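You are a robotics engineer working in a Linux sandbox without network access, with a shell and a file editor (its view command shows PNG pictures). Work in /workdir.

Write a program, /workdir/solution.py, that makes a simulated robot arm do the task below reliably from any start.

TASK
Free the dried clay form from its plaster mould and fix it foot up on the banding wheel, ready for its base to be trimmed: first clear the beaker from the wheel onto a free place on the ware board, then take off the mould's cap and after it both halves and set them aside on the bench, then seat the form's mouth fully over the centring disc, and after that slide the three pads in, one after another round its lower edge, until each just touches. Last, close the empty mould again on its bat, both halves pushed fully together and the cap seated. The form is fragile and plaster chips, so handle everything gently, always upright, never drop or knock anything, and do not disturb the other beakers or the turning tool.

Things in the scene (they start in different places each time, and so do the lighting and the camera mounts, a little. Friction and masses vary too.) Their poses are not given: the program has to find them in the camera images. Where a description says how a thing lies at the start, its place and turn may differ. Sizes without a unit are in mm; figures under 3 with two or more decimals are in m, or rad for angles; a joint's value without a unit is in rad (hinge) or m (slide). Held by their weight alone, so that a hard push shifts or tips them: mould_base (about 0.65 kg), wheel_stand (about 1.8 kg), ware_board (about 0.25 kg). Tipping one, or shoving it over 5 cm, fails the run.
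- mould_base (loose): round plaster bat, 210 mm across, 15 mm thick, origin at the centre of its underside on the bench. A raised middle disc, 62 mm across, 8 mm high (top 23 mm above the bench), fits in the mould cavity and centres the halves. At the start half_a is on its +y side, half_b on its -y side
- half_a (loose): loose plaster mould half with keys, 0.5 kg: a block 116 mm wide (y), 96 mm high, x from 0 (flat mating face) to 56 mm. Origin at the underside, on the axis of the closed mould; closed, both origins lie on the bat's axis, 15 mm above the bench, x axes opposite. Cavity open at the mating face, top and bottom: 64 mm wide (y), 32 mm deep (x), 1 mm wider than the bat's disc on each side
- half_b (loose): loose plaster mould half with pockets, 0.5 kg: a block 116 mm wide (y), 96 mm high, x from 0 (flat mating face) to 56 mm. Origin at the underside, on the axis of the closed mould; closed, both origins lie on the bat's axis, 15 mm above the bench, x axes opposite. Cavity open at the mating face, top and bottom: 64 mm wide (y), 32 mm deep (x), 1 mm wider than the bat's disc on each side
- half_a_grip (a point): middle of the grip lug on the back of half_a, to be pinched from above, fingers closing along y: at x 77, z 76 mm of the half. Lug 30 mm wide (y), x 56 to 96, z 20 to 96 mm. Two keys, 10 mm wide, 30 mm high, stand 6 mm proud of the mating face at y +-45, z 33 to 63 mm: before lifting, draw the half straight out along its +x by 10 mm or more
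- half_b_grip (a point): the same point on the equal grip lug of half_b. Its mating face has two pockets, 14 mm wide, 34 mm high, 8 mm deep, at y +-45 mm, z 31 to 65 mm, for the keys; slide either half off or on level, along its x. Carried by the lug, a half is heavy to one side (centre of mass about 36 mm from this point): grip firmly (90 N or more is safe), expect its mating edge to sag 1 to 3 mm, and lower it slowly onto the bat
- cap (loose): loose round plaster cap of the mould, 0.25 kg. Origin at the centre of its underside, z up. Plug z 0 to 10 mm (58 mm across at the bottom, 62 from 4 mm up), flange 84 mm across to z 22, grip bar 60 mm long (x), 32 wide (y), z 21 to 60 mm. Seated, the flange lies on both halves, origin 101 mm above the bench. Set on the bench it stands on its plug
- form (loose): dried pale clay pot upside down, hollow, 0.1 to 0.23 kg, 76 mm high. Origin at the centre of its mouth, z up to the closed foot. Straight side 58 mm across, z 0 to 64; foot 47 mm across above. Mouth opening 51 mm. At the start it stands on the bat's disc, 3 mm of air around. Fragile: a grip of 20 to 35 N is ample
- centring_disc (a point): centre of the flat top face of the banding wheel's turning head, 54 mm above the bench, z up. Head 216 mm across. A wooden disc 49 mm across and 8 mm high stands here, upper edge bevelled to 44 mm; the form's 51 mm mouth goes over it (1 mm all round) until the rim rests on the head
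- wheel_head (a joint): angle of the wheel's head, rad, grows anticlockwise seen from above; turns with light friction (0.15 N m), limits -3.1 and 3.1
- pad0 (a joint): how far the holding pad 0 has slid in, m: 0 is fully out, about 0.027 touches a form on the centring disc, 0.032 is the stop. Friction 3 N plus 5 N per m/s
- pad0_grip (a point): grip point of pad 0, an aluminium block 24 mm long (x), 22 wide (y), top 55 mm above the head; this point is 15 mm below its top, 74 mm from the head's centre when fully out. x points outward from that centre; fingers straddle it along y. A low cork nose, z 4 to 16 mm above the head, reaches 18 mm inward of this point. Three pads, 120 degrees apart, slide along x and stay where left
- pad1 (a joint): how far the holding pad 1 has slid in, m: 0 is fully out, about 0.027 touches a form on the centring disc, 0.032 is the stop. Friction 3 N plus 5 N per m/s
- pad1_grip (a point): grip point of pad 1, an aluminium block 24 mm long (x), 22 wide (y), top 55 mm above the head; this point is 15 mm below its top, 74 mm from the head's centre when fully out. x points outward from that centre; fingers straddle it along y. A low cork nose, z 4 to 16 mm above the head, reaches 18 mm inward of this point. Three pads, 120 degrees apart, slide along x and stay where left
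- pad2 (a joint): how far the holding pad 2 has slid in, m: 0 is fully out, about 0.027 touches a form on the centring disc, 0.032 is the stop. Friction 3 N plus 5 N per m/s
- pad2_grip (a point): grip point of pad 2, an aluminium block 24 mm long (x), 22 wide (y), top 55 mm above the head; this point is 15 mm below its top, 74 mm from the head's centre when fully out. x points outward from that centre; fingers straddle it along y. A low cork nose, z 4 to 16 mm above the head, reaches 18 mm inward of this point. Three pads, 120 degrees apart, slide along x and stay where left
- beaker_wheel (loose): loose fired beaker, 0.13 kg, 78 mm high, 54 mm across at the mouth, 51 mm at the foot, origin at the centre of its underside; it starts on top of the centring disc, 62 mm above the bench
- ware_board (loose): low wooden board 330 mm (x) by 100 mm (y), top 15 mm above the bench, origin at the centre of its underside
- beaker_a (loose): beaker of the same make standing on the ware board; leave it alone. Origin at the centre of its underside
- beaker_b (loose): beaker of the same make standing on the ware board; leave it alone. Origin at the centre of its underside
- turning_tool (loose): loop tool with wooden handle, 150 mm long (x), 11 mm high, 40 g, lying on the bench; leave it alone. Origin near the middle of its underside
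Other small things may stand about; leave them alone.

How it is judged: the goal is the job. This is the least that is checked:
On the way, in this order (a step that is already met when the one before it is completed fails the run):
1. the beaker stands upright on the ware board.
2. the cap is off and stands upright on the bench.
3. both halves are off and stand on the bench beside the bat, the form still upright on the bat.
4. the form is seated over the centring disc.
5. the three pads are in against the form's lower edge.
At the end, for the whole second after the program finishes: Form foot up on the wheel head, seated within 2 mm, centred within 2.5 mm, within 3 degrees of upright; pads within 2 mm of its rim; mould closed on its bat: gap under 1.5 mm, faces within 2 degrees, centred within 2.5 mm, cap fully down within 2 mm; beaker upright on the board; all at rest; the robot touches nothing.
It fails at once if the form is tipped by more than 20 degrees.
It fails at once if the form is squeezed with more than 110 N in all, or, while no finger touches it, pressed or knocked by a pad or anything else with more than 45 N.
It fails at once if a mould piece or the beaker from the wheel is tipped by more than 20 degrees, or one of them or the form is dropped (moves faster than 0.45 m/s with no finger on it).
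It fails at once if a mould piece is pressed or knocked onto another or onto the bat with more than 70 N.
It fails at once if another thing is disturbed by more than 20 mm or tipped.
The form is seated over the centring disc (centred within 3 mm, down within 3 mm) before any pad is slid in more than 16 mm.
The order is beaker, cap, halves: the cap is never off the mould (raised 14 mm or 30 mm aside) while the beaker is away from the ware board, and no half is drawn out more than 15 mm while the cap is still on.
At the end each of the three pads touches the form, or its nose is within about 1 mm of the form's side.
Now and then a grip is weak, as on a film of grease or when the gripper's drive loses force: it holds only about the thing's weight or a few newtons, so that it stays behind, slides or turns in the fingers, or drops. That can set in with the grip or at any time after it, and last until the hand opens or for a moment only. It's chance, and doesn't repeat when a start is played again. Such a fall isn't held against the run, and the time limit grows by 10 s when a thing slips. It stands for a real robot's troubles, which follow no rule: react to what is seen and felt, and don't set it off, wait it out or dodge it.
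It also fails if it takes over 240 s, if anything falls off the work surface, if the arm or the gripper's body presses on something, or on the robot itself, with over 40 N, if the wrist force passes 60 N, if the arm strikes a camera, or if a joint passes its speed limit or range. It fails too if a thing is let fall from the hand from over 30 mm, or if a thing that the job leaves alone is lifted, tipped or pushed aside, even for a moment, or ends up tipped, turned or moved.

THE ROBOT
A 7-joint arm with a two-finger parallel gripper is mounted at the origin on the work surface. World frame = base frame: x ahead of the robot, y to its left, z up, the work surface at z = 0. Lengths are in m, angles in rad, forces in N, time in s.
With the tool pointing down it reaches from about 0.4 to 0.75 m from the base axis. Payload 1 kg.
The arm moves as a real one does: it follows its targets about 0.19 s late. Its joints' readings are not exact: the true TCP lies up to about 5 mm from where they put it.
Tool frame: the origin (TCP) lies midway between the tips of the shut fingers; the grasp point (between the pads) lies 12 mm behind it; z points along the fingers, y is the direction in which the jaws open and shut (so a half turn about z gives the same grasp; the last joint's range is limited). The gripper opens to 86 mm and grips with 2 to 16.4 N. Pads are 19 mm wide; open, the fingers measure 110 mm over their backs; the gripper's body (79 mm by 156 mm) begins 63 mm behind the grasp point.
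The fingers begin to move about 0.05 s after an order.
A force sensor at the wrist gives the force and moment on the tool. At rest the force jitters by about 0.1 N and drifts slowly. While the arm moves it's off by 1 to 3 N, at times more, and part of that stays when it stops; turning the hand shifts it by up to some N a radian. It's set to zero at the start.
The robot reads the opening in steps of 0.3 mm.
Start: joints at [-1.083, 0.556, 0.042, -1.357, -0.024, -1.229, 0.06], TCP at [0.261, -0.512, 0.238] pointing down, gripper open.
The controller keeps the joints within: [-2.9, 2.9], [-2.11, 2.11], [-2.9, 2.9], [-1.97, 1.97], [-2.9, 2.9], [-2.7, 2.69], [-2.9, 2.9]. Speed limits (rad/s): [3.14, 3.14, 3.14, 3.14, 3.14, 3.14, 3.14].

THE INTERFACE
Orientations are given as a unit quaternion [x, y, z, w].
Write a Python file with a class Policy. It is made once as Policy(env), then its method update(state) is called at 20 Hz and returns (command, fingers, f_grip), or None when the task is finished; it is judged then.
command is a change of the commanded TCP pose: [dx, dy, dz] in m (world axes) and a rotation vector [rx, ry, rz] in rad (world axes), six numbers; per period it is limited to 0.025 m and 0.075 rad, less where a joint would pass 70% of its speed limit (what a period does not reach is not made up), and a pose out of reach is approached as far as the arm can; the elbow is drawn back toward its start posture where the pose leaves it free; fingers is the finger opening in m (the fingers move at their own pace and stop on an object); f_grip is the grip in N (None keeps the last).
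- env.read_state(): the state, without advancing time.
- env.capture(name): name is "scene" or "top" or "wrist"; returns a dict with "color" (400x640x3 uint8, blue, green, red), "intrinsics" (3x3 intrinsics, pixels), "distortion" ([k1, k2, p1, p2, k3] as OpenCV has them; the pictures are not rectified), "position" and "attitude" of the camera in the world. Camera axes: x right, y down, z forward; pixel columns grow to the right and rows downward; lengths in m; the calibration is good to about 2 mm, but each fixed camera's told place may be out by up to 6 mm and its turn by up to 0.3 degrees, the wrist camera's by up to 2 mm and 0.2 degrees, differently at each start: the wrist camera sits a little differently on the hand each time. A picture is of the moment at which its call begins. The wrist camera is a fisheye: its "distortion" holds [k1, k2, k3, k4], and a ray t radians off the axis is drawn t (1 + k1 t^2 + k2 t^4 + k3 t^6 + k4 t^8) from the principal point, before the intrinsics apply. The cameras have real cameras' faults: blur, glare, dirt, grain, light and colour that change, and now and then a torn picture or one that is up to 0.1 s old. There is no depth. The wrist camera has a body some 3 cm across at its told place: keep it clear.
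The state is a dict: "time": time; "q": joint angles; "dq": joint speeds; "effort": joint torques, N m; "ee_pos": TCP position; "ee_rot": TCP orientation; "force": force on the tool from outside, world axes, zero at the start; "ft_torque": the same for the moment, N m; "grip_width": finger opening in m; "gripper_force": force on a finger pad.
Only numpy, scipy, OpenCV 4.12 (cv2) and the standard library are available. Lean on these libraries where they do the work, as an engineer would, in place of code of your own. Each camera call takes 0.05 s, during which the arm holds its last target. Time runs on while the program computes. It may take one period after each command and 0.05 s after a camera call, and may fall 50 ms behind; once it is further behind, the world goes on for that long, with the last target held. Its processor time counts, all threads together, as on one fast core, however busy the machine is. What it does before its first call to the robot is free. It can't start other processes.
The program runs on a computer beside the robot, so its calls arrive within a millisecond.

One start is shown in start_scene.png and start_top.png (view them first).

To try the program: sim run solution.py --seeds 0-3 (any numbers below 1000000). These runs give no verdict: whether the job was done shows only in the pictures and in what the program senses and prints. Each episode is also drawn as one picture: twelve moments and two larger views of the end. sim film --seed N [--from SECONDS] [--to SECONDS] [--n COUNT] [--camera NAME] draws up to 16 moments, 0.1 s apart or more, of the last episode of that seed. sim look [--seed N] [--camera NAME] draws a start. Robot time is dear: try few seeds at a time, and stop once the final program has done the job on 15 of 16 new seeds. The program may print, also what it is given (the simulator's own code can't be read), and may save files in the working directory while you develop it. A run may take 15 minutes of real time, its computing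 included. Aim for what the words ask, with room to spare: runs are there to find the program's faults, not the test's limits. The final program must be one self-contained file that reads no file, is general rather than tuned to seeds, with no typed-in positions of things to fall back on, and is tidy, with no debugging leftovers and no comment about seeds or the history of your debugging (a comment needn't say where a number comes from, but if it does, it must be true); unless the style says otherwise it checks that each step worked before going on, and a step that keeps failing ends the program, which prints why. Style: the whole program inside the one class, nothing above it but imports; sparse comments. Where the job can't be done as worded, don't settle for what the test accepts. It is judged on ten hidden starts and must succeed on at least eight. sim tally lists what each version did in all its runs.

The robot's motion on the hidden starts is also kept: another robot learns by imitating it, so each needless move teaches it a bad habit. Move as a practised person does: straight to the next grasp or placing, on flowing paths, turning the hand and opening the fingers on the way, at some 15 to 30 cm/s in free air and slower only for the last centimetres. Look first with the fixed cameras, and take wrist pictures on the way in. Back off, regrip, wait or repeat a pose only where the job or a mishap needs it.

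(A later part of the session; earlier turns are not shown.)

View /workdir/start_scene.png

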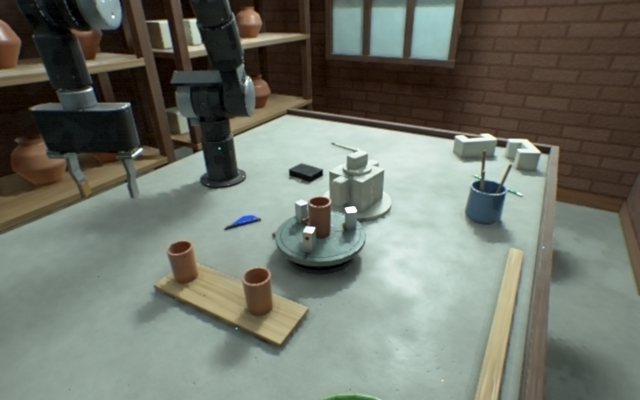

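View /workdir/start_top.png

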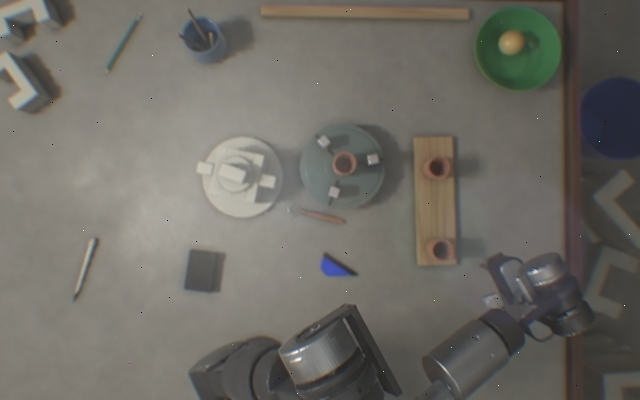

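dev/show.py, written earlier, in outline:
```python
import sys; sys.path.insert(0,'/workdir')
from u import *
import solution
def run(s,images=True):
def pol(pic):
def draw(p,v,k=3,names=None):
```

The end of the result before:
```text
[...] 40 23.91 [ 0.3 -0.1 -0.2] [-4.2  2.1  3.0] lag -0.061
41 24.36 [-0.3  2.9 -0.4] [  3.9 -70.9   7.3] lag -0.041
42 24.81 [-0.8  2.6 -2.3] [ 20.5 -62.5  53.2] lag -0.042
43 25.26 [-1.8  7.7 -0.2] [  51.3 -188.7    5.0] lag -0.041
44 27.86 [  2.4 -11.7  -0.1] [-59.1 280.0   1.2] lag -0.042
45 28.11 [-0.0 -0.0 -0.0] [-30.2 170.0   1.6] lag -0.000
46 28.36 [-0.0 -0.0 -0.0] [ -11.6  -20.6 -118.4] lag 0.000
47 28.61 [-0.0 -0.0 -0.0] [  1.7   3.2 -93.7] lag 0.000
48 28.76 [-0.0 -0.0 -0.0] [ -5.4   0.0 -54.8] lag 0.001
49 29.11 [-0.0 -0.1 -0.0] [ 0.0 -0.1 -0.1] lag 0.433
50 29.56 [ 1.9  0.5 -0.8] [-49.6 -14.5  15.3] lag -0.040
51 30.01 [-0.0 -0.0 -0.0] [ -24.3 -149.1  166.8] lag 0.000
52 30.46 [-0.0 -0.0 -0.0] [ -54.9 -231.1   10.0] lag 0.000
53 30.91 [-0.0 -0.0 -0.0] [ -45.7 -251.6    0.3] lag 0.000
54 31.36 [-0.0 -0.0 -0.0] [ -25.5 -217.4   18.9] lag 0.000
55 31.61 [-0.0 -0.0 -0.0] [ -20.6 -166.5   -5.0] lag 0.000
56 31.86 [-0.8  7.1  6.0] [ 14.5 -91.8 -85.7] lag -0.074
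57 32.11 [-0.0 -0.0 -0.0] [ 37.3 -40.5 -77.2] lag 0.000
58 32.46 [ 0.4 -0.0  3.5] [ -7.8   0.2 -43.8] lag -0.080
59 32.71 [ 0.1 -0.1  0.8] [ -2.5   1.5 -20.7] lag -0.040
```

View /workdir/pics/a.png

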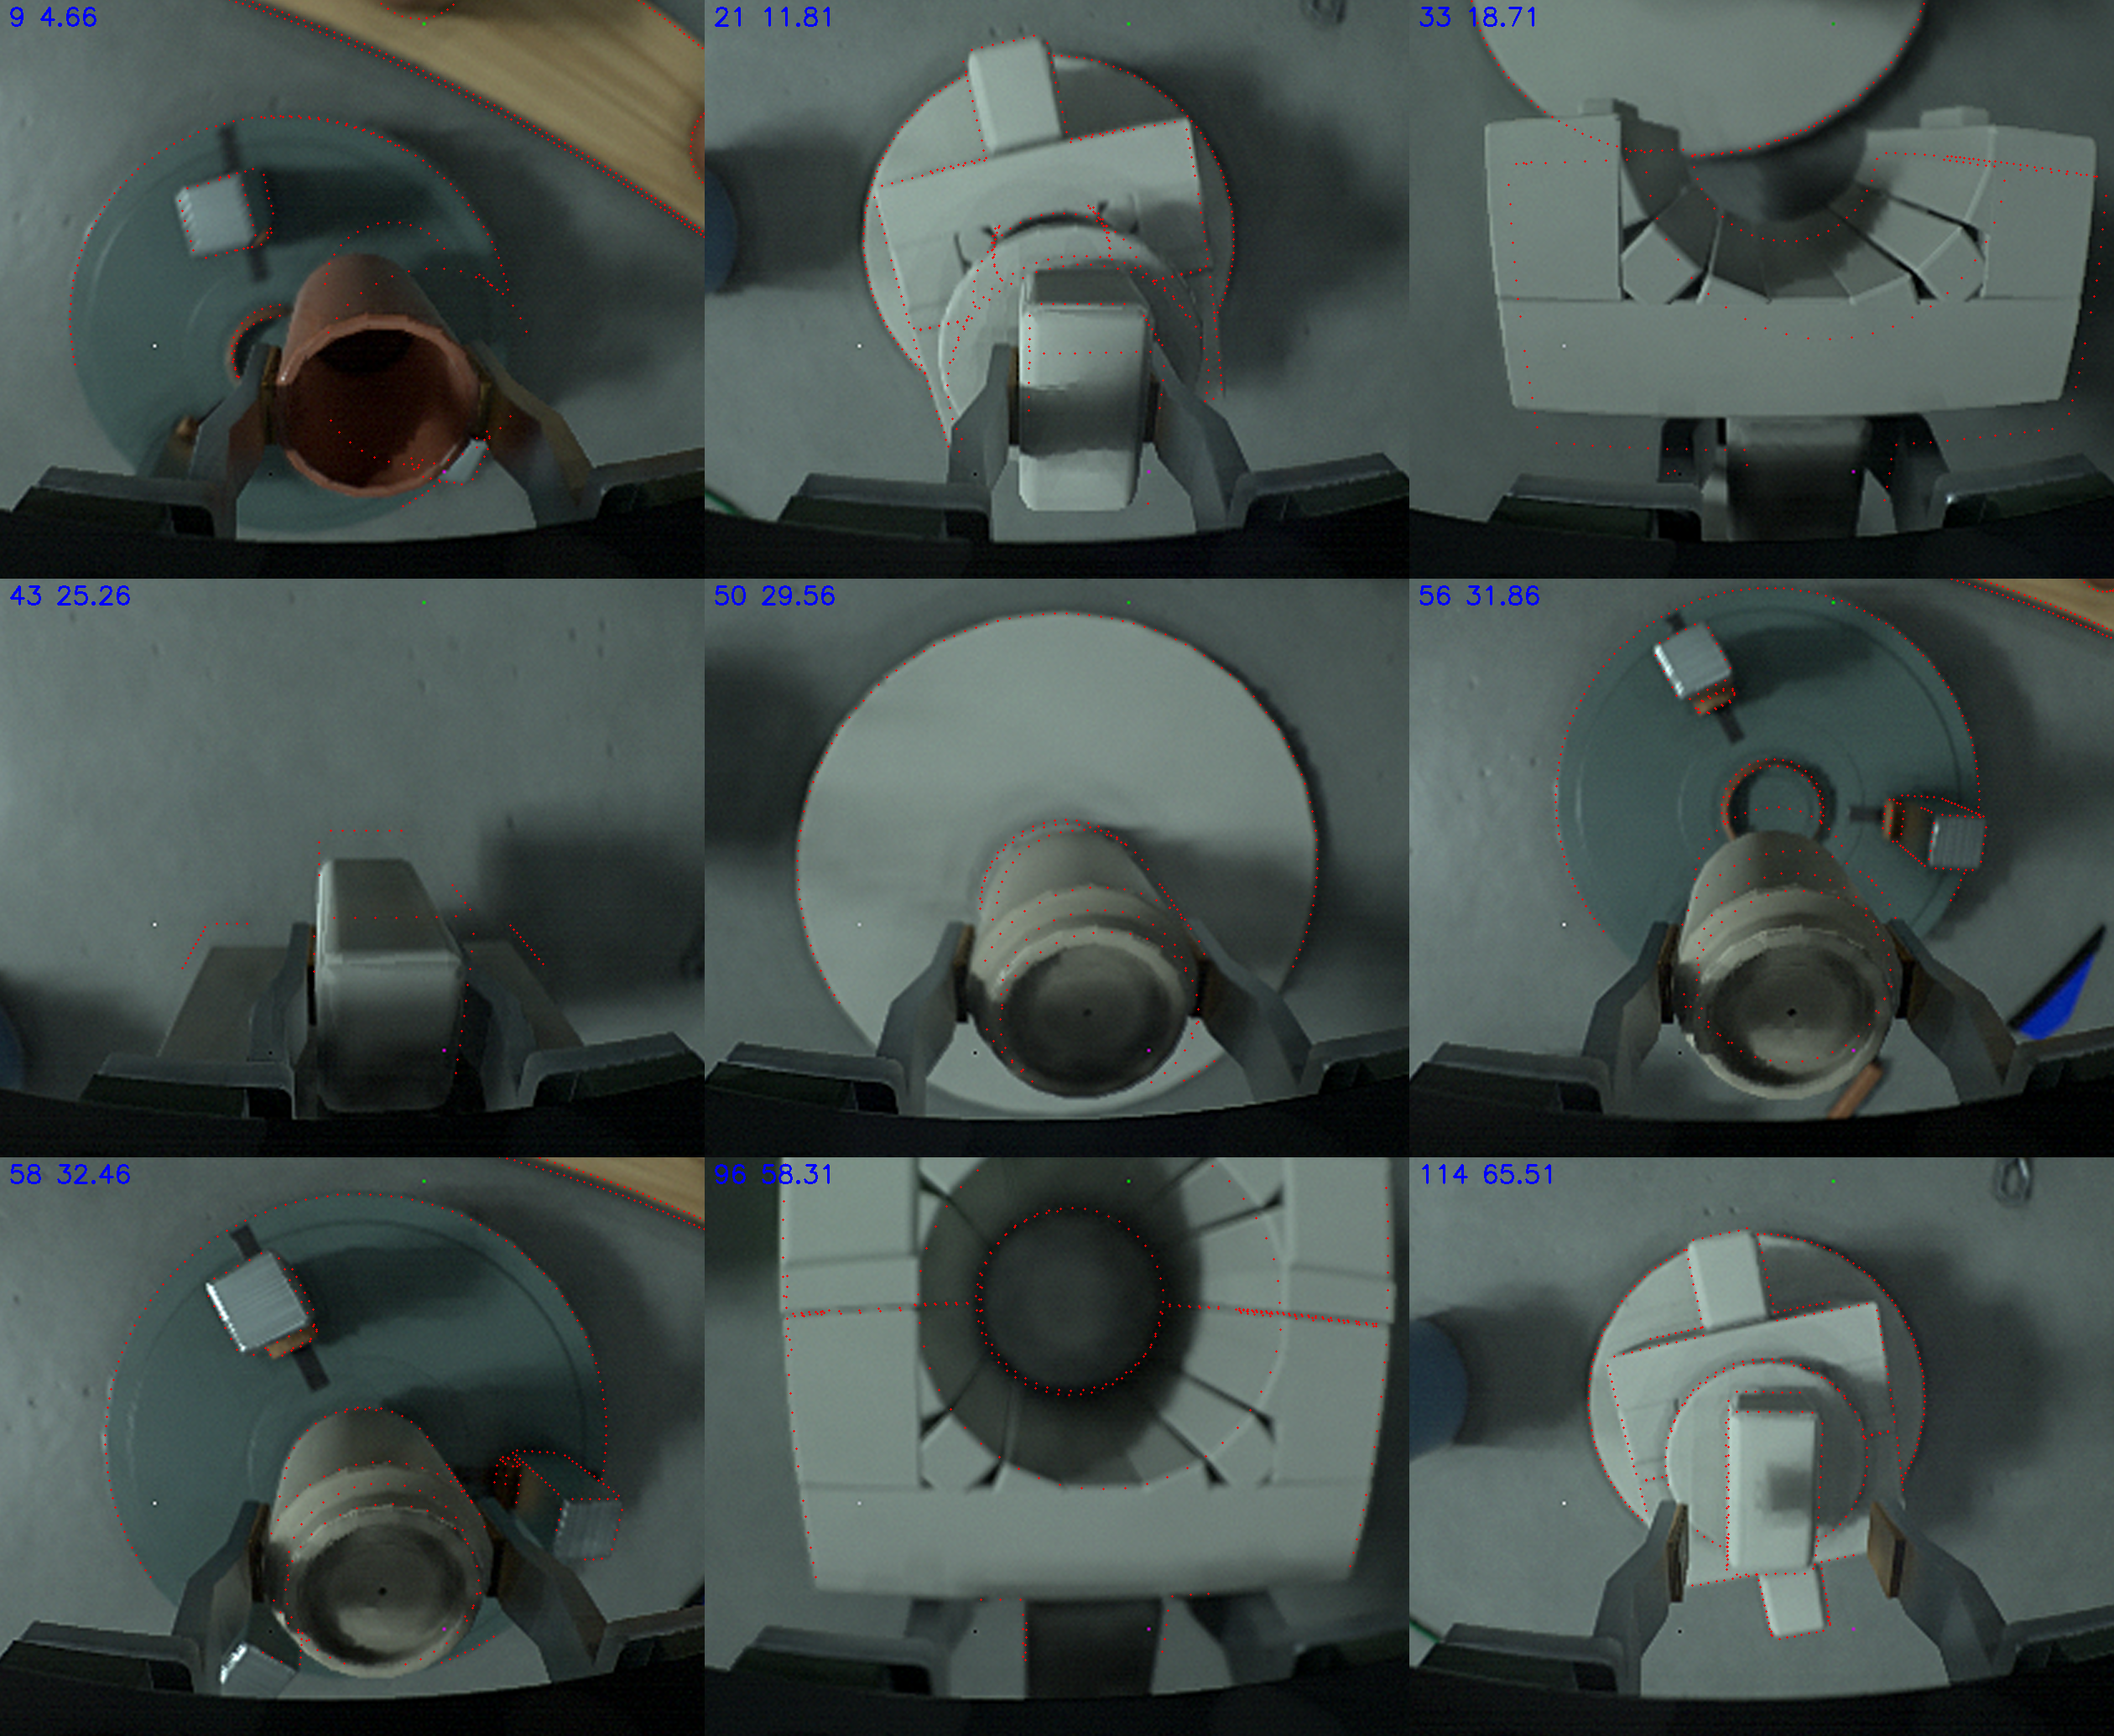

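```bash
cd /workdir/dev; python3 show.py 2 log 37.3 39.3 2; echo; python3 show.py 1 log 41.7 43.3 2; echo; python3 show.py 1 log 23.3 25 2; echo; python3 show.py 1 log 56.2 58.6 2; echo; python3 show.py 1 log 32.1 33.8 2; python3 show.py 2 ev 35 47 | grep -E "head|push"
```

View /workdir/pics/film_25_2.png

```text
37.30 push [ 546.2 -113.2   87.1] [  4.2 -13.7   1.9] F [ 0.0 -0.4  0.1] T [ 2.2 -0.6  0.9] w0.6 g0.0
37.40 push [ 548.4 -117.7   88.4] [  3.3 -14.1  -0.1] F [-0.6  3.8  2.0] T [59.8  4.7 -0.6] w0.6 g1.6
37.50 push [ 549.4 -120.9   88.4] [  3.4 -14.4  -0.1] F [-1.6  3.3  2.3] T [58.1 28.7 -2.3] w0.6 g1.7
37.60 push [ 552.0 -128.3   88.4] [ 1.4 -8.5 -0.1] F [0.5 2.5 1.8] T [58.6  1.8 -0.4] w0.6 g1.6
37.70 push [ 553.4 -132.4   88.4] [ 0.2 -5.1 -0.1] F [0.2 2.9 2.0] T [60.3 -4.1  0.5] w0.6 g1.6
37.80 push [ 554.2 -134.7   88.4] [-0.3 -3.6 -0.1] F [0.9 3.3 2.0] T [ 62.6 -11.3   0.4] w0.6 g1.5
37.90 push [ 554.7 -136.1   88.4] [-0.5 -2.9 -0.1] F [1.1 3.4 2.2] T [ 63.8 -17.9   0.3] w0.6 g1.5
38.00 push [ 554.7 -137.1   88.4] [-0.2 -2.6 -0.1] F [1.1 3.5 2.1] T [ 66.0 -20.5   2.3] w0.6 g1.5
38.10 push [ 554.9 -138.2   88.4] [ 0.0 -2.3 -0.1] F [1.3 3.3 1.5] T [ 67.7 -24.1   2.1] w0.6 g1.5
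38.20 push [ 555.2 -139.0   88.4] [ 0.0 -2.2 -0.1] F [1.4 3.6 1.3] T [ 69.2 -27.0   4.3] w0.6 g1.5
38.30 push [ 555.4 -139.9   88.4] [ 0.0 -2.1 -0.1] F [1.2 3.5 1.6] T [ 69.7 -29.9   3.6] w0.6 g1.5
38.40 push [ 555.6 -140.7   88.4] [ 0.2 -2.0 -0.1] F [1.6 3.5 1.8] T [ 69.6 -32.2   5.1] w0.6 g1.5
38.50 push [ 555.8 -141.5   88.4] [ 0.2 -2.0 -0.1] F [1.5 3.6 1.9] T [ 69.8 -32.9   4.1] w0.6 g1.5
38.60 push [ 556.0 -142.2   88.4] [ 0.3 -2.0 -0.1] F [1.6 4.2 2.3] T [ 75.2 -32.1   4.0] w0.6 g1.7
38.70 push [ 556.1 -142.5   88.4] [ 0.5 -2.5 -0.1] F [1.1 4.6 2.9] T [ 83.4 -27.0   4.8] w0.6 g2.0
38.80 travel [ 556.2 -142.7   88.4] [-0.3  0.2 -0.1] F [0.8 5.7 3.7] T [ 98.3 -19.4   5.2] w0.6 g2.5
38.90 travel [ 556.2 -142.7   88.4] [-0.8  1.8 -0.1] F [0.5 6.3 4.7] T [111.5 -14.9   5.5] w0.6 g2.8
39.00 travel [ 556.2 -142.7   88.4] [-1.3  3.3  0.2] F [1.2 6.8 3.9] T [121.1 -25.5   6.1] w0.6 g3.0
39.10 travel [ 555.9 -142.7   88.4] [-1.2  3.6  7.2] F [1.4 5.4 2.5] T [ 97.1 -27.1   5.3] w0.6 g2.3
39.20 travel [ 555.7 -142.8   88.4] [-0.9  3.6 20.3] F [1.5 4.5 1.6] T [ 80.4 -31.2   4.9] w0.6 g1.8
39.30 travel [ 549.8 -144.8   90.0] [10.0  2.0 34.0] F [-1.0  0.0 -1.6] T [5.6 6.1 0.5] w0.6 g0.1

41.71 settle [ 545.5 -179.2   98.0] [-2.2 -1.7 -9.9] F [ 0.8  2.5 -0.4] T [4.9 0.2 2.4] w0.6 g0.0
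41.81 push [ 544.3 -181.5   92.5] [-3.4 -3.9 -6.1] F [0.8 1.2 0.1] T [-0.5 -1.1  3.0] w0.6 g0.0
41.91 push [ 543.7 -182.3   89.6] [-4.3 -7.8 -2.3] F [1.1 2.0 0.4] T [ 3.3 -1.9  3.1] w0.6 g0.0
42.01 push [ 541.8 -184.6   87.8] [ -3.7 -10.4   0.5] F [1.0 1.9 0.2] T [ 1.2 -0.7  2.8] w0.6 g0.0
42.11 push [ 540.7 -186.6   87.7] [ -4.2 -13.2   0.8] F [1.1 1.9 0.4] T [ 4.6 -1.4  3.5] w0.6 g0.0
42.21 push [ 538.8 -190.4   87.5] [ -3.7 -14.1   1.0] F [1.8 4.3 1.8] T [ 55.5 -16.0  -2.2] w0.6 g1.6
42.31 push [ 537.9 -193.0   87.5] [ -4.4 -15.9   1.0] F [2.9 5.3 2.6] T [ 61.4 -20.6   2.2] w0.6 g1.7
42.41 push [ 535.5 -199.4   87.5] [ -2.9 -11.7   1.0] F [1.8 5.0 1.2] T [ 60.5 -19.0   1.2] w0.6 g1.7
42.51 push [ 533.2 -205.8   87.5] [-1.0 -6.3  1.0] F [2.2 4.5 0.6] T [ 58.6 -17.4   2.9] w0.6 g1.6
42.61 push [ 532.0 -209.0   87.6] [-0.2 -3.9  1.0] F [ 1.6  4.7 -0.0] T [ 61.0 -13.5   3.7] w0.6 g1.5
42.71 push [ 531.5 -210.6   87.6] [ 0.1 -3.0  0.9] F [ 1.5  4.8 -0.8] T [ 61.5 -11.0   2.3] w0.6 g1.5
42.81 push [ 531.1 -211.6   87.6] [ 0.2 -2.8  0.9] F [ 1.6  4.9 -1.4] T [ 72.5 -13.0   4.3] w0.6 g1.9
42.91 push [ 531.1 -211.7   87.6] [-0.1 -3.5  0.9] F [ 1.4  6.2 -1.7] T [ 91.8 -11.6   1.5] w0.3 g2.3
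43.01 travel [ 531.1 -211.8   87.6] [ 0.7 -0.2  5.3] F [ 1.6  7.7 -1.4] T [117.1 -15.7   1.5] w0.3 g3.0
43.11 travel [ 531.0 -212.9   87.7] [ 0.7  0.9 16.6] F [ 2.5  6.5 -4.4] T [ 92.2 -36.6   2.7] w0.3 g2.5
43.21 travel [ 530.1 -213.6   89.3] [ 1.6  1.6 28.6] F [ 3.3  5.6 -4.0] T [ 73.4 -44.5   5.3] w0.6 g2.1

23.31 pick [605.8 104.9  56.0] [-0.1  0.4 -0.5] F [-0.8 -0.1  1.2] T [ 3.5 12.6  5.1] w29.9 g16.4
23.41 free_half [605.8 104.9  56.0] [-0.1  0.4  1.1] F [-1.1  0.3  1.4] T [ 7.9 15.7  6.3] w29.9 g16.4
23.51 free_half [605.8 104.9  56.0] [-0.1  0.4  2.7] F [-1.0  0.5  1.3] T [10.1 16.4  7.5] w29.9 g16.4
23.61 free_half [605.8 104.9  56.0] [-0.1  0.4  4.3] F [-0.9  0.4  0.9] T [ 7.1 13.5  6.4] w29.9 g16.4
23.71 free_half [605.7 104.9  56.0] [-0.0  0.4  5.5] F [0.2 0.2 0.0] T [ 7.2 -8.5  5.7] w29.9 g16.4
23.81 free_half [605.4 104.9  56.0] [0.3 0.4 5.5] F [ 1.1 -0.1 -1.3] T [  7.9 -46.8  -5.1] w29.9 g16.4
23.91 travel [605.0 105.0  56.2] [ 1.2 -2.1  1.2] F [ 2.4  0.6 -4.5] T [  9.5 -73.5 -21.0] w29.9 g16.4
24.06 travel [605.0 105.0  56.3] [ 2.1 -5.8  1.6] F [ 2.7  0.9 -5.6] T [  7.0 -76.4 -22.3] w29.9 g16.4
24.16 travel [605.0 105.0  56.4] [  3.1 -10.4   2.1] F [ 2.5  0.4 -5.0] T [ -6.1 -74.8 -23.7] w29.9 g16.4
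24.26 travel [604.9 104.0  56.1] [  4.3 -14.5   3.1] F [ 1.8  2.2 -4.4] T [ 33.5 -59.6 -15.5] w29.9 g16.4
24.36 travel [605.4  98.4  56.6] [  5.5 -16.2   3.6] F [ 1.6  0.8 -5.9] T [  5.4 -52.0 -15.3] w29.9 g16.4
24.51 travel [605.4  86.9  57.5] [ 6.3 -8.3  4.5] F [-0.4 -0.8 -5.9] T [-24.3   2.6  -0.3] w29.9 g16.4
24.61 travel [608.4  83.5  59.0] [  4.5 -10.7   8.8] F [ 0.0  0.5 -5.7] T [-10.1  -8.2  -1.2] w29.9 g16.4
24.71 travel [610.0  77.8  61.8] [  4.8 -15.1  11.3] F [-0.4  0.4 -5.8] T [-16.9  -3.8  -0.9] w29.9 g16.4
24.81 travel [611.6  71.8  66.5] [  7.6 -31.6   7.5] F [-0.2  0.6 -5.8] T [-10.4  -0.9  -1.0] w29.9 g16.4
24.96 travel [616.5  56.2  73.2] [  6.1 -33.9   0.8] F [ 0.2 -0.4 -5.6] T [-18.1  -8.8  -1.3] w29.9 g16.4

56.21 push [569.3 261.3  59.4] [ 0.2 -0.7 -3.3] F [-0.5 -0.3 -5.0] T [14.3  5.3 -1.6] w29.9 g16.4
56.31 push [569.1 261.8  57.9] [ 0.5 -1.4 -3.0] F [-0.6  0.1 -5.2] T [19.9  4.3 -1.4] w29.9 g16.4
56.41 push [569.2 261.2  56.4] [ 0.3 -0.6 -2.7] F [-0.3 -0.5 -5.2] T [13.8  3.8 -1.2] w29.9 g16.4
56.51 pause [569.4 261.5  55.9] [-0.0 -0.6  0.1] F [-1.0 -0.2 -1.8] T [ 0.0 13.8 -2.7] w29.9 g16.4
56.61 pause [570.7 261.3  56.5] [-1.3 -0.4 -0.5] F [-0.2 -0.7  0.3] T [-2.6  1.6 -0.6] w32.3 g0.0
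56.71 push [570.3 261.4  56.2] [-0.9 -3.1  0.5] F [-0.3 -0.2 -0.2] T [ 1.3  1.3 -0.7] w33.0 g0.0
56.81 push [570.6 261.6  56.5] [-0.9 -5.8 -0.1] F [-0.3  0.0  0.6] T [ 2.1 -0.4 -0.3] w33.0 g0.0
56.91 push [569.9 259.8  55.8] [ 1.0 -6.2  1.0] F [-0.4 -0.1  0.7] T [ 0.1  1.0 -0.5] w33.0 g0.0
57.01 push [569.7 256.6  55.0] [ 2.5 -5.3  2.3] F [-0.7 -0.2  0.2] T [-0.3  0.9  0.0] w33.0 g0.0
57.11 push [570.3 254.8  55.0] [ 2.2 -6.1  2.3] F [-1.7  1.9  0.9] T [35.8 23.2 -1.2] w33.0 g1.1
57.21 push [570.8 254.0  55.0] [ 2.2 -7.7  2.3] F [-1.7  3.0  0.7] T [41.3 22.5 -3.5] w33.0 g1.1
57.31 push [571.8 250.4  55.0] [ 1.7 -6.5  2.3] F [-0.0  1.5 -1.1] T [27.9  0.8  0.8] w33.0 g0.7
57.41 push [572.1 246.5  55.3] [ 2.1 -4.1  1.8] F [-0.7  0.8 -0.6] T [22.9  3.7 -0.0] w33.0 g0.6
57.51 push [572.5 244.4  56.2] [ 1.8 -2.8  0.5] F [-1.0  1.5 -0.9] T [27.9  8.8 -1.6] w33.0 g0.7
57.61 push [573.3 242.6  56.5] [ 1.1 -1.9  0.0] F [-1.1  1.3 -0.9] T [24.5 12.9 -3.1] w33.0 g0.7
57.71 push [573.5 242.0  56.5] [ 0.9 -2.0 -0.0] F [-1.2  1.6 -0.0] T [31.4 20.8 -5.8] w33.0 g1.0
57.81 push [573.6 242.0  56.5] [ 1.1 -2.8 -0.0] F [-1.3  2.1  0.2] T [36.3 26.5 -6.0] w33.0 g1.1
57.91 push [573.8 241.3  56.5] [ 1.0 -2.9 -0.0] F [-1.8  2.3  0.4] T [34.5 27.7 -6.5] w33.0 g1.2
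58.01 push [574.1 240.4  56.5] [ 0.9 -2.8 -0.1] F [-2.3  2.4  0.3] T [36.3 32.1 -8.3] w33.0 g1.2
58.11 pause [574.0 240.0  56.5] [-0.6  4.0 -0.0] F [-2.9  2.9  1.1] T [ 49.0  42.7 -10.9] w33.0 g1.7
58.21 pause [575.7 240.0  56.7] [-2.3  3.9 -0.2] F [-0.1  3.1 -0.7] T [51.9 -0.1 -4.4] w37.0 g1.4
58.31 travel [574.9 239.3  56.6] [-1.5  4.6  1.2] F [-1.8  2.1  0.3] T [32.2 26.2  1.7] w47.7 g1.0
58.46 travel [574.3 239.3  56.6] [-0.9  4.6 17.2] F [-0.9  0.5 -0.5] T [14.4  8.0  1.6] w49.9 g0.4
58.56 travel [572.3 238.8  58.3] [ 1.1  5.1 31.7] F [-0.3  0.3 -1.1] T [15.8 -0.6  2.1] w49.9 g0.4

32.11 travel [ 510.7 -274.4  131.9] [ -1.7  -1.2 -24.1] F [-0.2 -0.6 -2.2] T [-3.2 -3.0 -0.8] w58.5 g16.4
32.26 travel [ 511.0 -275.2  118.5] [ -2.0  -0.4 -15.0] F [-1.2 -0.1 -2.0] T [ 2.8  1.7 -0.9] w58.5 g16.4
32.36 travel [ 510.3 -275.3  111.0] [-1.4 -0.3 -8.6] F [-0.7  0.0 -1.7] T [-0.1 -1.2 -1.0] w58.5 g16.4
32.46 push [ 509.6 -275.3  105.9] [-1.0 -0.5 -6.0] F [-0.6  0.2 -1.9] T [ 1.4  1.9 -1.8] w58.5 g16.4
32.61 push [ 509.1 -275.8  102.7] [-0.8  0.7 -5.3] F [-0.6 -0.3 -1.8] T [ 0.6  0.9 -1.4] w58.5 g16.4
32.71 push [ 508.9 -275.9  100.8] [-0.5  0.9 -5.9] F [-0.6 -0.4 -1.5] T [-1.8 -0.7 -2.1] w58.5 g16.4
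32.86 push [ 508.4 -275.2   97.3] [ 0.4 -0.1 -4.7] F [-0.5 -0.1 -1.7] T [2.1 0.5 0.2] w58.5 g16.4
32.96 push [ 508.9 -275.0   95.5] [-0.4 -0.4 -4.1] F [-0.4 -0.1 -1.6] T [ 1.4  0.2 -0.9] w58.5 g16.4
33.06 push [ 508.8 -275.1   93.4] [-0.3 -0.3 -3.2] F [-0.8 -0.4 -1.7] T [-0.4 -0.0 -1.4] w58.5 g16.4
33.16 push [ 508.7 -275.1   91.8] [-0.1 -0.3 -2.9] F [-0.6 -0.1 -1.7] T [ 0.4  0.4 -0.3] w58.5 g16.4
33.26 push [ 508.8 -275.0   90.6] [-0.3 -0.3 -2.8] F [-0.2 -0.1 -1.4] T [ 0.4 -0.4 -0.6] w58.5 g16.4
33.36 push [ 508.7 -275.3   89.4] [-0.0  0.0 -2.8] F [-0.5 -0.1 -1.8] T [ 0.9  0.8 -1.0] w58.5 g16.4
33.46 push [ 508.8 -275.8   88.9] [-0.3  0.8 -3.6] F [-1.1 -0.0  1.7] T [ 4.4  9.0 -1.3] w58.5 g16.4
33.56 pause [ 509.1 -276.0   88.9] [-0.4  0.7  0.0] F [-2.1  1.0  6.2] T [18.4 24.5 -1.6] w58.5 g16.4
33.66 pause [ 508.9 -275.2   86.8] [-0.3 -0.1  2.1] F [-0.6  0.3 -0.4] T [ 1.7  3.2 -0.9] w69.9 g0.0
33.76 travel [ 509.9 -275.5   87.8] [-1.3  0.3  1.5] F [ 0.4 -0.4  0.5] T [-0.7 -5.7 -1.9] w79.2 g0.0
35.05 push form -1.2 True
36.05 fit 64 head [577.8, -205.3, 52.0] -11.3 [-0.2, 0.2, -0.7, 0.0, -0.0, -0.2] 0.63 455
36.30 fit 65 head [577.6, -205.5, 51.9] -10.7 [-0.2, -0.2, -0.7, -0.0, 0.0, 0.4] 0.63 369
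36.55 fit 66 head [577.2, -206.1, 51.8] -11.7 [-0.6, -0.3, -0.9, 0.0, -0.0, -0.7] 0.59 437
38.80 push None -3.2 True
39.85 fit 67 head [577.9, -205.3, 52.1] -10.0 [0.6, -0.3, -0.2, -0.0, -0.0, 1.1] 0.57 439
40.10 fit 68 head [577.9, -204.8, 52.7] -10.0 [-0.9, 1.1, 0.6, 0.0, 0.0, 1.0] 0.6 424
40.35 fit 69 head [577.0, -204.1, 51.9] -9.6 [-2.6, 1.6, -0.0, -0.0, -0.0, 1.3] 0.63 382
41.90 push None 1.5 True
42.95 fit 70 head [578.2, -204.4, 52.8] -10.5 [-1.0, 0.7, 1.1, -0.0, 0.0, 0.3] 0.57 281
43.20 fit 71 head [578.4, -204.7, 53.2] -10.7 [0.3, -0.4, 1.3, -0.0, -0.0, 0.1] 0.61 159
43.45 fit 72 head [577.9, -204.5, 55.7] -10.4 [-0.4, -0.1, 3.7, 0.1, 0.3, 0.4] 0.64 116
45.00 push None 1.8 True
```

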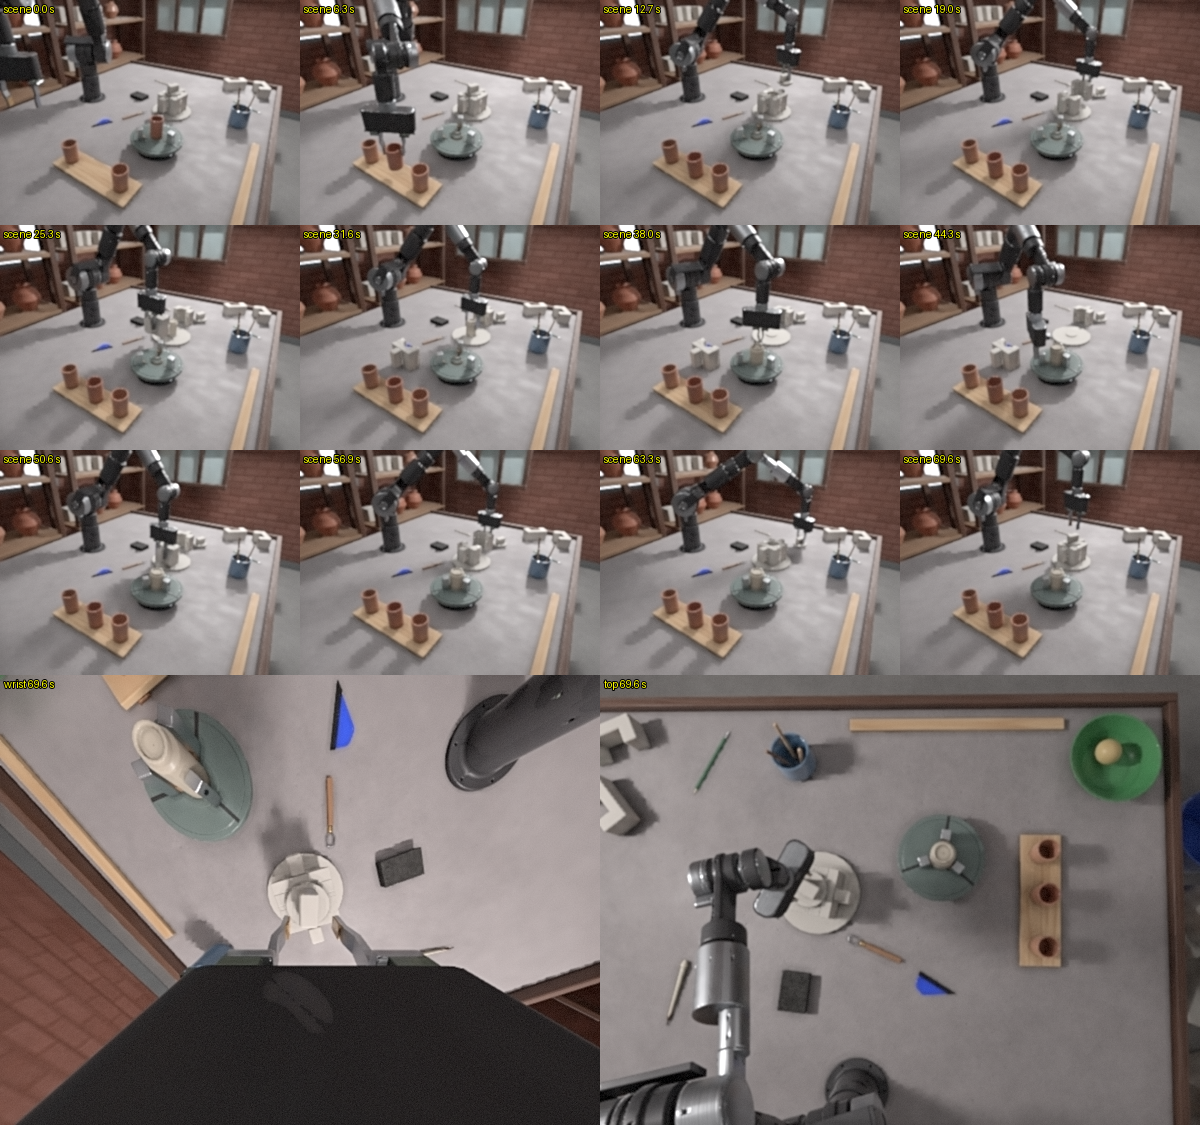

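```bash
cd /workdir/dev; cat > j2.py <<'E'
from show import *
from scipy.optimize import least_squares
log,pics,ev=run(int(sys.argv[1]),False)
p=solution.Policy(None)
L=np.array([[0,0,.1411],[0,.0471,.1411],[0,.0471,.2266],[0,-.0363,.2266],[0,-.0363,.1759],[0,-.023,.1759],[0,-.0229,.1546],[0,0,.1546]]);sg=(1,1,1,-1,1,-1,1)
def fk(q):
    r=R.identity();x=L[0].copy()
    for i,a in enumerate('zyzyzyz'): r=r*R.from_euler(a,sg[i]*q[i]); x=x+r.apply(L[i+1])
    return x,r
def jac(q):
    x,r=fk(q);return np.array([np.r_[(a:=fk(q+1e-6*e))[0]-x,(a[1]*r.inv()).as_rotvec()]/1e-6 for e in np.eye(7)]).T
for t0 in map(float,sys.argv[2:]):
    print()
    for l in log:
        if t0<=l['time']<=t0+1.1:
            d=np.r_[l['sent'][:3]-l['ee_pos'],(R.from_matrix(p.attitude(l['sent']))*R.from_quat(l['ee_rot']).inv()).as_rotvec()]
            e=np.linalg.pinv(jac(l['q']))@d
            print('%.2f'%l['time'],l['where'][-12:],'e',e[[0,1,3,5]]*1e3,'dq',l['dq'][[0,1,3,5]]*1e3,'eff',l['effort'][[0,1,3,5]],l['ee_pos']*1e3,l['force'])
E
python3 j2.py 1 10.7 23.2 26.3
```

```text

10.71 pick e [-0.2  0.5 -1.1  0.5] dq [ 1.7  0.9 -6.4  5.9] eff [  2.8 -23.7   5.5   0.7] [590.7 176.0 129.4] [-0.7 -0.2  0.1]
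10.76 pick e [-0.5  0.4 -0.8  0.3] dq [-0.3  0.8 -7.0  5.2] eff [  2.3 -23.7   5.5   0.7] [590.6 176.2 129.2] [-0.9 -0.2 -0.1]
10.81 pick e [-0.7  0.4 -0.7  0.6] dq [-1.4 -2.0 -0.3  0.3] eff [  1.9 -23.7   5.5   0.8] [590.5 176.2 129.2] [-0.8 -0.4  0.4]
10.86 lower/travel e [-0.8  0.0 -0.5  0.1] dq [-2.1 -3.2 -3.6 -0.5] eff [  1.4 -23.8   5.3   0.9] [590.5 176.2 129.2] [-0.8 -0.4  1.1]
10.91 lower/travel e [-1.2 -2.3  1.4 -4.2] dq [ 0.5 -0.7 -2.7  0.5] eff [  0.9 -23.8   5.3   0.8] [590.5 176.2 129.2] [-0.8 -0.6  1.4]
11.01 lower/travel e [-1.5 -4.1  2.8 -7.3] dq [-0.4 -1.3 -3.1  2.0] eff [ -0.2 -24.8   5.3   0.8] [590.5 176.1 129.2] [-0.9 -1.0  1.8]
11.06 lower/travel e [ -1.7  -6.0   4.4 -10.7] dq [-2.0  0.4  1.7 -2.1] eff [ -0.8 -27.5   5.7   0.4] [590.5 176.2 129.2] [-0.9 -1.1  1.8]
11.11 lower/travel e [ -1.8  -7.9   5.9 -14.2] dq [ 0.4  0.4 -0.0 -1.3] eff [ -1.6 -31.3   6.4  -0.4] [590.5 176.2 129.2] [-0.8 -1.3  1.8]
11.16 lower/travel e [ -2.0  -9.9   7.2 -17.2] dq [ -2.7   5.2   8.2 -16.8] eff [ -2.4 -36.1   7.4  -0.8] [590.5 176.3 129.2] [-0.1 -1.4  1.2]
11.21 lower/travel e [ -2.3 -11.7   8.1 -18.9] dq [  1.5  -1.3   4.2 -36.9] eff [ -3.3 -41.8   8.7  -1.1] [590.2 176.5 129.2] [ 0.3 -1.1  1.2]
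11.26 lower/travel e [ -2.9 -13.8   9.7 -20.1] dq [  6.5  -6.3   1.6 -72.3] eff [ -3.7 -46.2  10.1  -1.2] [589.4 177.0 129.3] [ 0.6 -0.7  1.3]
11.31 lower/travel e [ -3.1 -18.4  14.6 -28.2] dq [-11.1 -11.0  -7.7  -8.5] eff [ -3.9 -46.9  11.8  -1.7] [588.7 177.2 129.5] [ 2.3 -0.7 -3.1]
11.36 lower/travel e [  1.9 -23.6  19.7 -36.7] dq [ -22.0  -31.4   20.4 -104.3] eff [ -3.3 -50.2  12.0  -1.9] [588.2 177.2 130.0] [ 2.7  0.2 -4.3]
11.46 lower/travel e [  7.9 -19.8  18.8 -30.0] dq [  -2.1  -95.2   65.6 -256.9] eff [ -3.6 -47.8  11.8  -1.4] [587.4 177.2 135.8] [ 1.3  0.2 -2.5]
11.51 lower/travel e [ 15.3 -17.3  20.7 -25.8] dq [  -3.0  -78.8   46.8 -153.7] eff [ -1.8 -45.9  13.2  -0.5] [586.0 176.6 139.2] [-1.3 -0.9 -2.8]
11.56 lower/travel e [ 24.3 -14.4  19.6 -23.6] dq [ -6.5 -69.4  83.9 -83.9] eff [  3.4 -47.2  13.5  -0.7] [586.5 176.7 142.4] [-1.0 -0.5 -2.9]
11.61 lower/travel e [ 34.8 -10.0  16.2 -18.8] dq [  21.8  -80.3   97.7 -127.6] eff [  5.9 -47.0  12.9  -0.8] [587.6 177.2 146.2] [-1.2 -0.5 -2.8]
11.66 lower/travel e [ 44.7  -5.3  12.9 -13.6] dq [  75.8  -70.7   94.7 -109.0] eff [  7.2 -44.9  12.6  -0.7] [588.3 178.2 150.2] [-1.0 -1.9 -2.1]
11.71 lower/travel e [ 53.1  -1.3  10.8 -10.4] dq [138.4 -40.3  78.8 -75.2] eff [  7.6 -43.8  12.3  -0.7] [588.4 181.7 153.3] [-0.5 -2.0 -2.1]
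11.76 lower/travel e [67.6  2.3 12.1 -9.3] dq [200.8 -13.7  59.7 -64.6] eff [  7.0 -43.9  12.4  -0.7] [587.4 187.7 155.1] [-0.1 -1.4 -1.8]

23.21 pick e [ 1.3  0.6 -1.2  0.8] dq [ 1.7  1.3 -5.7  6.3] eff [  1.7 -25.1   4.7   0.7] [606.2 105.1  56.1] [-0.2 -0.0  0.1]
23.26 pick e [ 1.2  0.4 -1.0  1.3] dq [   2.5    5.0    3.5 -191.4] eff [  2.1 -25.1   4.7   0.7] [606.0 105.0  56.0] [ 1.0  0.6 -0.3]
23.31 pick e [ 1.2  0.6 -0.4  1.2] dq [  5.5   2.8  11.3 -11.7] eff [  2.5 -24.5   5.0   0.8] [605.8 104.9  56.0] [-0.8 -0.1  1.2]
23.36 de/free_half e [ 1.2 -0.5 -0.1 -0.2] dq [-0.4 -2.9 -8.8 11.4] eff [  2.9 -24.1   4.8   0.9] [605.8 104.9  56.0] [-1.0  0.3  1.2]
23.41 de/free_half e [ 1.2 -1.6  0.3 -1.8] dq [ 0.3  2.7  1.0 -1.7] eff [  3.3 -24.0   4.8   1.0] [605.8 104.9  56.0] [-1.1  0.3  1.4]
23.46 de/free_half e [ 1.1 -2.7  0.8 -3.4] dq [ 2.8  0.9 -0.7 -1.5] eff [  3.7 -24.9   4.9   1.0] [605.8 104.9  56.0] [-1.0  0.4  1.0]
23.51 de/free_half e [ 1.0 -3.9  1.2 -4.9] dq [ 0.3 -1.1 -1.0  5.4] eff [  4.0 -26.6   5.1   0.7] [605.8 104.9  56.0] [-1.0  0.5  1.3]
23.56 de/free_half e [ 1.0 -5.0  1.6 -6.5] dq [ 0.0 -0.8  1.8 -4.6] eff [  3.8 -28.9   5.4   0.3] [605.8 104.9  56.0] [-1.0  0.6  1.2]
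23.61 de/free_half e [ 0.8 -6.1  2.1 -8.1] dq [ 7.0 -1.6 -1.0  1.2] eff [  3.5 -31.7   5.7  -0.2] [605.8 104.9  56.0] [-0.9  0.4  0.9]
23.66 de/free_half e [ 0.4 -7.3  2.5 -9.6] dq [ 2.0 -0.5  0.3 -0.8] eff [  3.5 -35.0   6.2  -0.6] [605.8 104.9  56.0] [-0.5 -0.0  0.5]
23.71 de/free_half e [ 0.4 -8.0  2.4 -9.9] dq [  0.7   3.4   4.8 -14.6] eff [  3.7 -38.9   6.7  -0.9] [605.7 104.9  56.0] [0.2 0.2 0.0]
23.76 de/free_half e [ 0.2 -8.1  2.2 -9.4] dq [  1.8   2.7   5.3 -16.7] eff [  3.8 -43.2   7.2  -1.1] [605.6 104.9  56.0] [ 0.8  0.1 -0.8]
23.81 de/free_half e [ 0.1 -8.2  2.0 -8.5] dq [ -0.7   1.5   1.6 -23.1] eff [  3.9 -47.4   7.7  -1.4] [605.4 104.9  56.0] [ 1.1 -0.1 -1.3]
23.86 lower/travel e [-0.4 -1.9 -0.5  0.9] dq [ -0.2  -1.0   0.1 -11.6] eff [  4.0 -48.6   8.1  -1.6] [605.2 104.9  56.0] [ 1.6  0.1 -2.2]
23.91 lower/travel e [-4.3 -1.9  0.2  0.5] dq [  2.9 -12.4  -5.7  -4.2] eff [  4.1 -48.7   8.4  -1.8] [605.0 105.0  56.2] [ 2.4  0.6 -4.5]
24.01 lower/travel e [-7.6 -1.9  0.6  0.1] dq [-5.9  2.1 -1.3  5.5] eff [  3.5 -46.8   8.2  -1.4] [605.0 105.1  56.3] [ 2.8  0.4 -5.0]
24.06 lower/travel e [-10.6  -2.1   1.1  -0.7] dq [-0.0  0.4 -0.4  3.6] eff [  0.9 -47.1   8.3  -1.1] [605.0 105.0  56.3] [ 2.7  0.9 -5.6]
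24.11 lower/travel e [-14.6  -2.3   1.6  -1.7] dq [ 2.2 -0.8  1.6  4.1] eff [ -2.7 -47.9   8.6  -1.0] [605.1 105.1  56.3] [ 2.9  0.3 -5.4]
24.16 lower/travel e [-18.2  -2.4   2.5  -2.3] dq [-10.8   0.8  -7.6 -15.8] eff [ -4.5 -49.0   9.0  -1.0] [605.0 105.0  56.4] [ 2.5  0.4 -5.0]
24.21 lower/travel e [-21.0  -2.5   3.7  -2.8] dq [-35.3   2.2  -1.8   0.1] eff [ -5.2 -50.1   9.5  -1.1] [604.7 104.7  56.2] [ 1.9  1.2 -4.8]
24.26 lower/travel e [-23.0  -2.7   4.6  -3.9] dq [-44.8   0.3   0.8   7.4] eff [ -5.9 -51.4  10.2  -1.3] [604.9 104.0  56.1] [ 1.8  2.2 -4.4]

26.31 e/lower/push e [ 0.6  5.1 -1.1  3.9] dq [ -4.6  17.6 -41.8  24.6] eff [ -1.7 -29.5   6.5   0.7] [634.5 -37.3  41.7] [-0.1 -0.5 -5.8]
26.36 e/lower/push e [0.5 5.7 0.5 4.1] dq [  4.1  -0.6  16.6 -25.0] eff [ -1.4 -29.4   6.3   0.9] [634.0 -37.4  41.1] [-0.6 -0.4 -3.7]
26.41 elease/pause e [ 0.4  0.9  1.7 -2.2] dq [  8.1  13.0  19.3 -23.9] eff [ -1.1 -27.1   6.3   1.0] [634.1 -37.3  41.0] [-0.9 -0.6 -1.4]
26.46 elease/pause e [ 0.5  0.6  1.3 -1.5] dq [-6.5  3.6  0.2  2.8] eff [ -0.8 -26.2   6.7   1.3] [634.1 -37.3  41.0] [-1.7 -0.1  1.7]
26.51 elease/pause e [ 0.6 -0.2  0.3 -5.5] dq [-1.6 25.4 34.9 41.0] eff [ -0.4 -26.7   7.3   0.5] [635.6 -37.3  40.8] [ 0.1 -0.0 -0.2]
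26.56 elease/pause e [ 0.5 -0.5  0.9 -4.8] dq [  8.4  -7.9 -37.3 -55.4] eff [ -0.0 -27.5   7.6  -0.0] [635.1 -37.2  40.4] [-0.8 -0.2 -0.5]
26.61 pick/travel e [ 0.3 -2.1  1.7 -7.0] dq [-0.2  5.5 31.5 42.8] eff [  0.3 -27.8   8.0  -0.6] [634.9 -37.1  40.4] [-0.8  0.1 -0.3]
26.66 pick/travel e [  0.1  -7.1   2.4 -14.6] dq [ -1.0  -7.6 -10.4 -29.5] eff [  0.6 -28.2   8.2  -1.0] [635.7 -37.1  40.7] [ 0.5 -0.2  0.4]
26.71 pick/travel e [  0.0 -14.6   5.5 -21.5] dq [  0.4   6.8  -5.9 -42.8] eff [  0.8 -30.7   8.6  -0.6] [634.4 -37.3  40.7] [-1.1  0.1  0.4]
26.76 pick/travel e [ -0.1 -24.8   8.4 -32.6] dq [ -6.9   4.6   3.0 -44.9] eff [  1.0 -38.0   9.6  -0.8] [633.8 -37.6  40.5] [-0.1 -0.3  0.0]
26.81 pick/travel e [ -0.1 -35.7  12.0 -42.9] dq [  -0.9   -7.3    3.2 -115.1] eff [  1.1 -51.0  11.1  -0.8] [632.5 -38.0  40.6] [-0.4 -0.4  0.2]
26.86 pick/travel e [ -0.3 -46.7  15.8 -52.1] dq [  -3.3  -39.2    3.7 -163.1] eff [  1.2 -54.7  11.9  -0.8] [630.7 -38.0  41.2] [-0.5 -0.1 -0.6]
26.91 pick/travel e [ -0.7 -54.2  19.4 -59.0] dq [   4.2 -136.8   46.4 -216.6] eff [  1.1 -57.3  13.0  -0.7] [629.3 -38.0  44.2] [-1.2 -0.2 -1.0]
26.96 pick/travel e [ -1.2 -56.2  21.1 -64.5] dq [   1.2 -210.7  114.4 -227.4] eff [  0.8 -54.7  12.6  -0.8] [630.0 -38.2  51.0] [-1.1  0.4 -0.2]
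27.01 pick/travel e [ -1.3 -54.2  21.0 -67.7] dq [  -1.6 -241.8  129.8 -270.3] eff [  0.4 -51.0  11.5  -0.9] [632.0 -38.7  60.1] [0.1 0.1 0.3]
27.06 pick/travel e [  2.7 -50.6  18.7 -65.6] dq [  -1.7 -240.2  117.1 -306.0] eff [ -0.1 -48.5  11.1  -0.8] [633.3 -39.0  69.5] [-0.4  0.5  0.4]
27.11 pick/travel e [ 10.5 -46.5  13.6 -58.3] dq [   2.2 -228.1  111.1 -306.8] eff [  0.0 -47.3  11.3  -0.8] [633.8 -39.2  78.7] [-0.7 -0.8  0.4]
27.16 pick/travel e [ 21.7 -41.7   5.2 -46.5] dq [   0.3 -212.6  100.3 -288.3] eff [  2.9 -47.0  11.2  -0.8] [634.0 -39.2  87.2] [ 0.1 -0.1  0.7]
27.21 pick/travel e [ 36.0 -35.8  -6.2 -30.2] dq [   9.7 -198.1   72.7 -253.4] eff [  5.2 -46.6  10.9  -0.7] [633.9 -39.3  95.0] [ 0.1 -0.1  0.5]
27.26 pick/travel e [ 51.4 -30.9 -18.6 -13.7] dq [  57.6 -180.4   31.2 -197.4] eff [  7.5 -45.8  10.7  -0.7] [633.4 -38.9 101.8] [-0.4 -1.1  0.9]
27.31 pick/travel e [ 65.7 -27.7 -29.7  -0.1] dq [ 145.2 -155.0  -12.1 -129.4] eff [  9.1 -44.8   9.5  -0.6] [632.7 -36.0 107.3] [-0.5 -1.6  0.9]
27.36 pick/travel e [ 77.4 -25.9 -39.8  10.3] dq [ 240.3 -119.4   -1.9  -50.2] eff [  8.7 -45.2   5.3  -0.5] [632.5 -29.3 111.3] [-1.2 -1.3  0.0]
```

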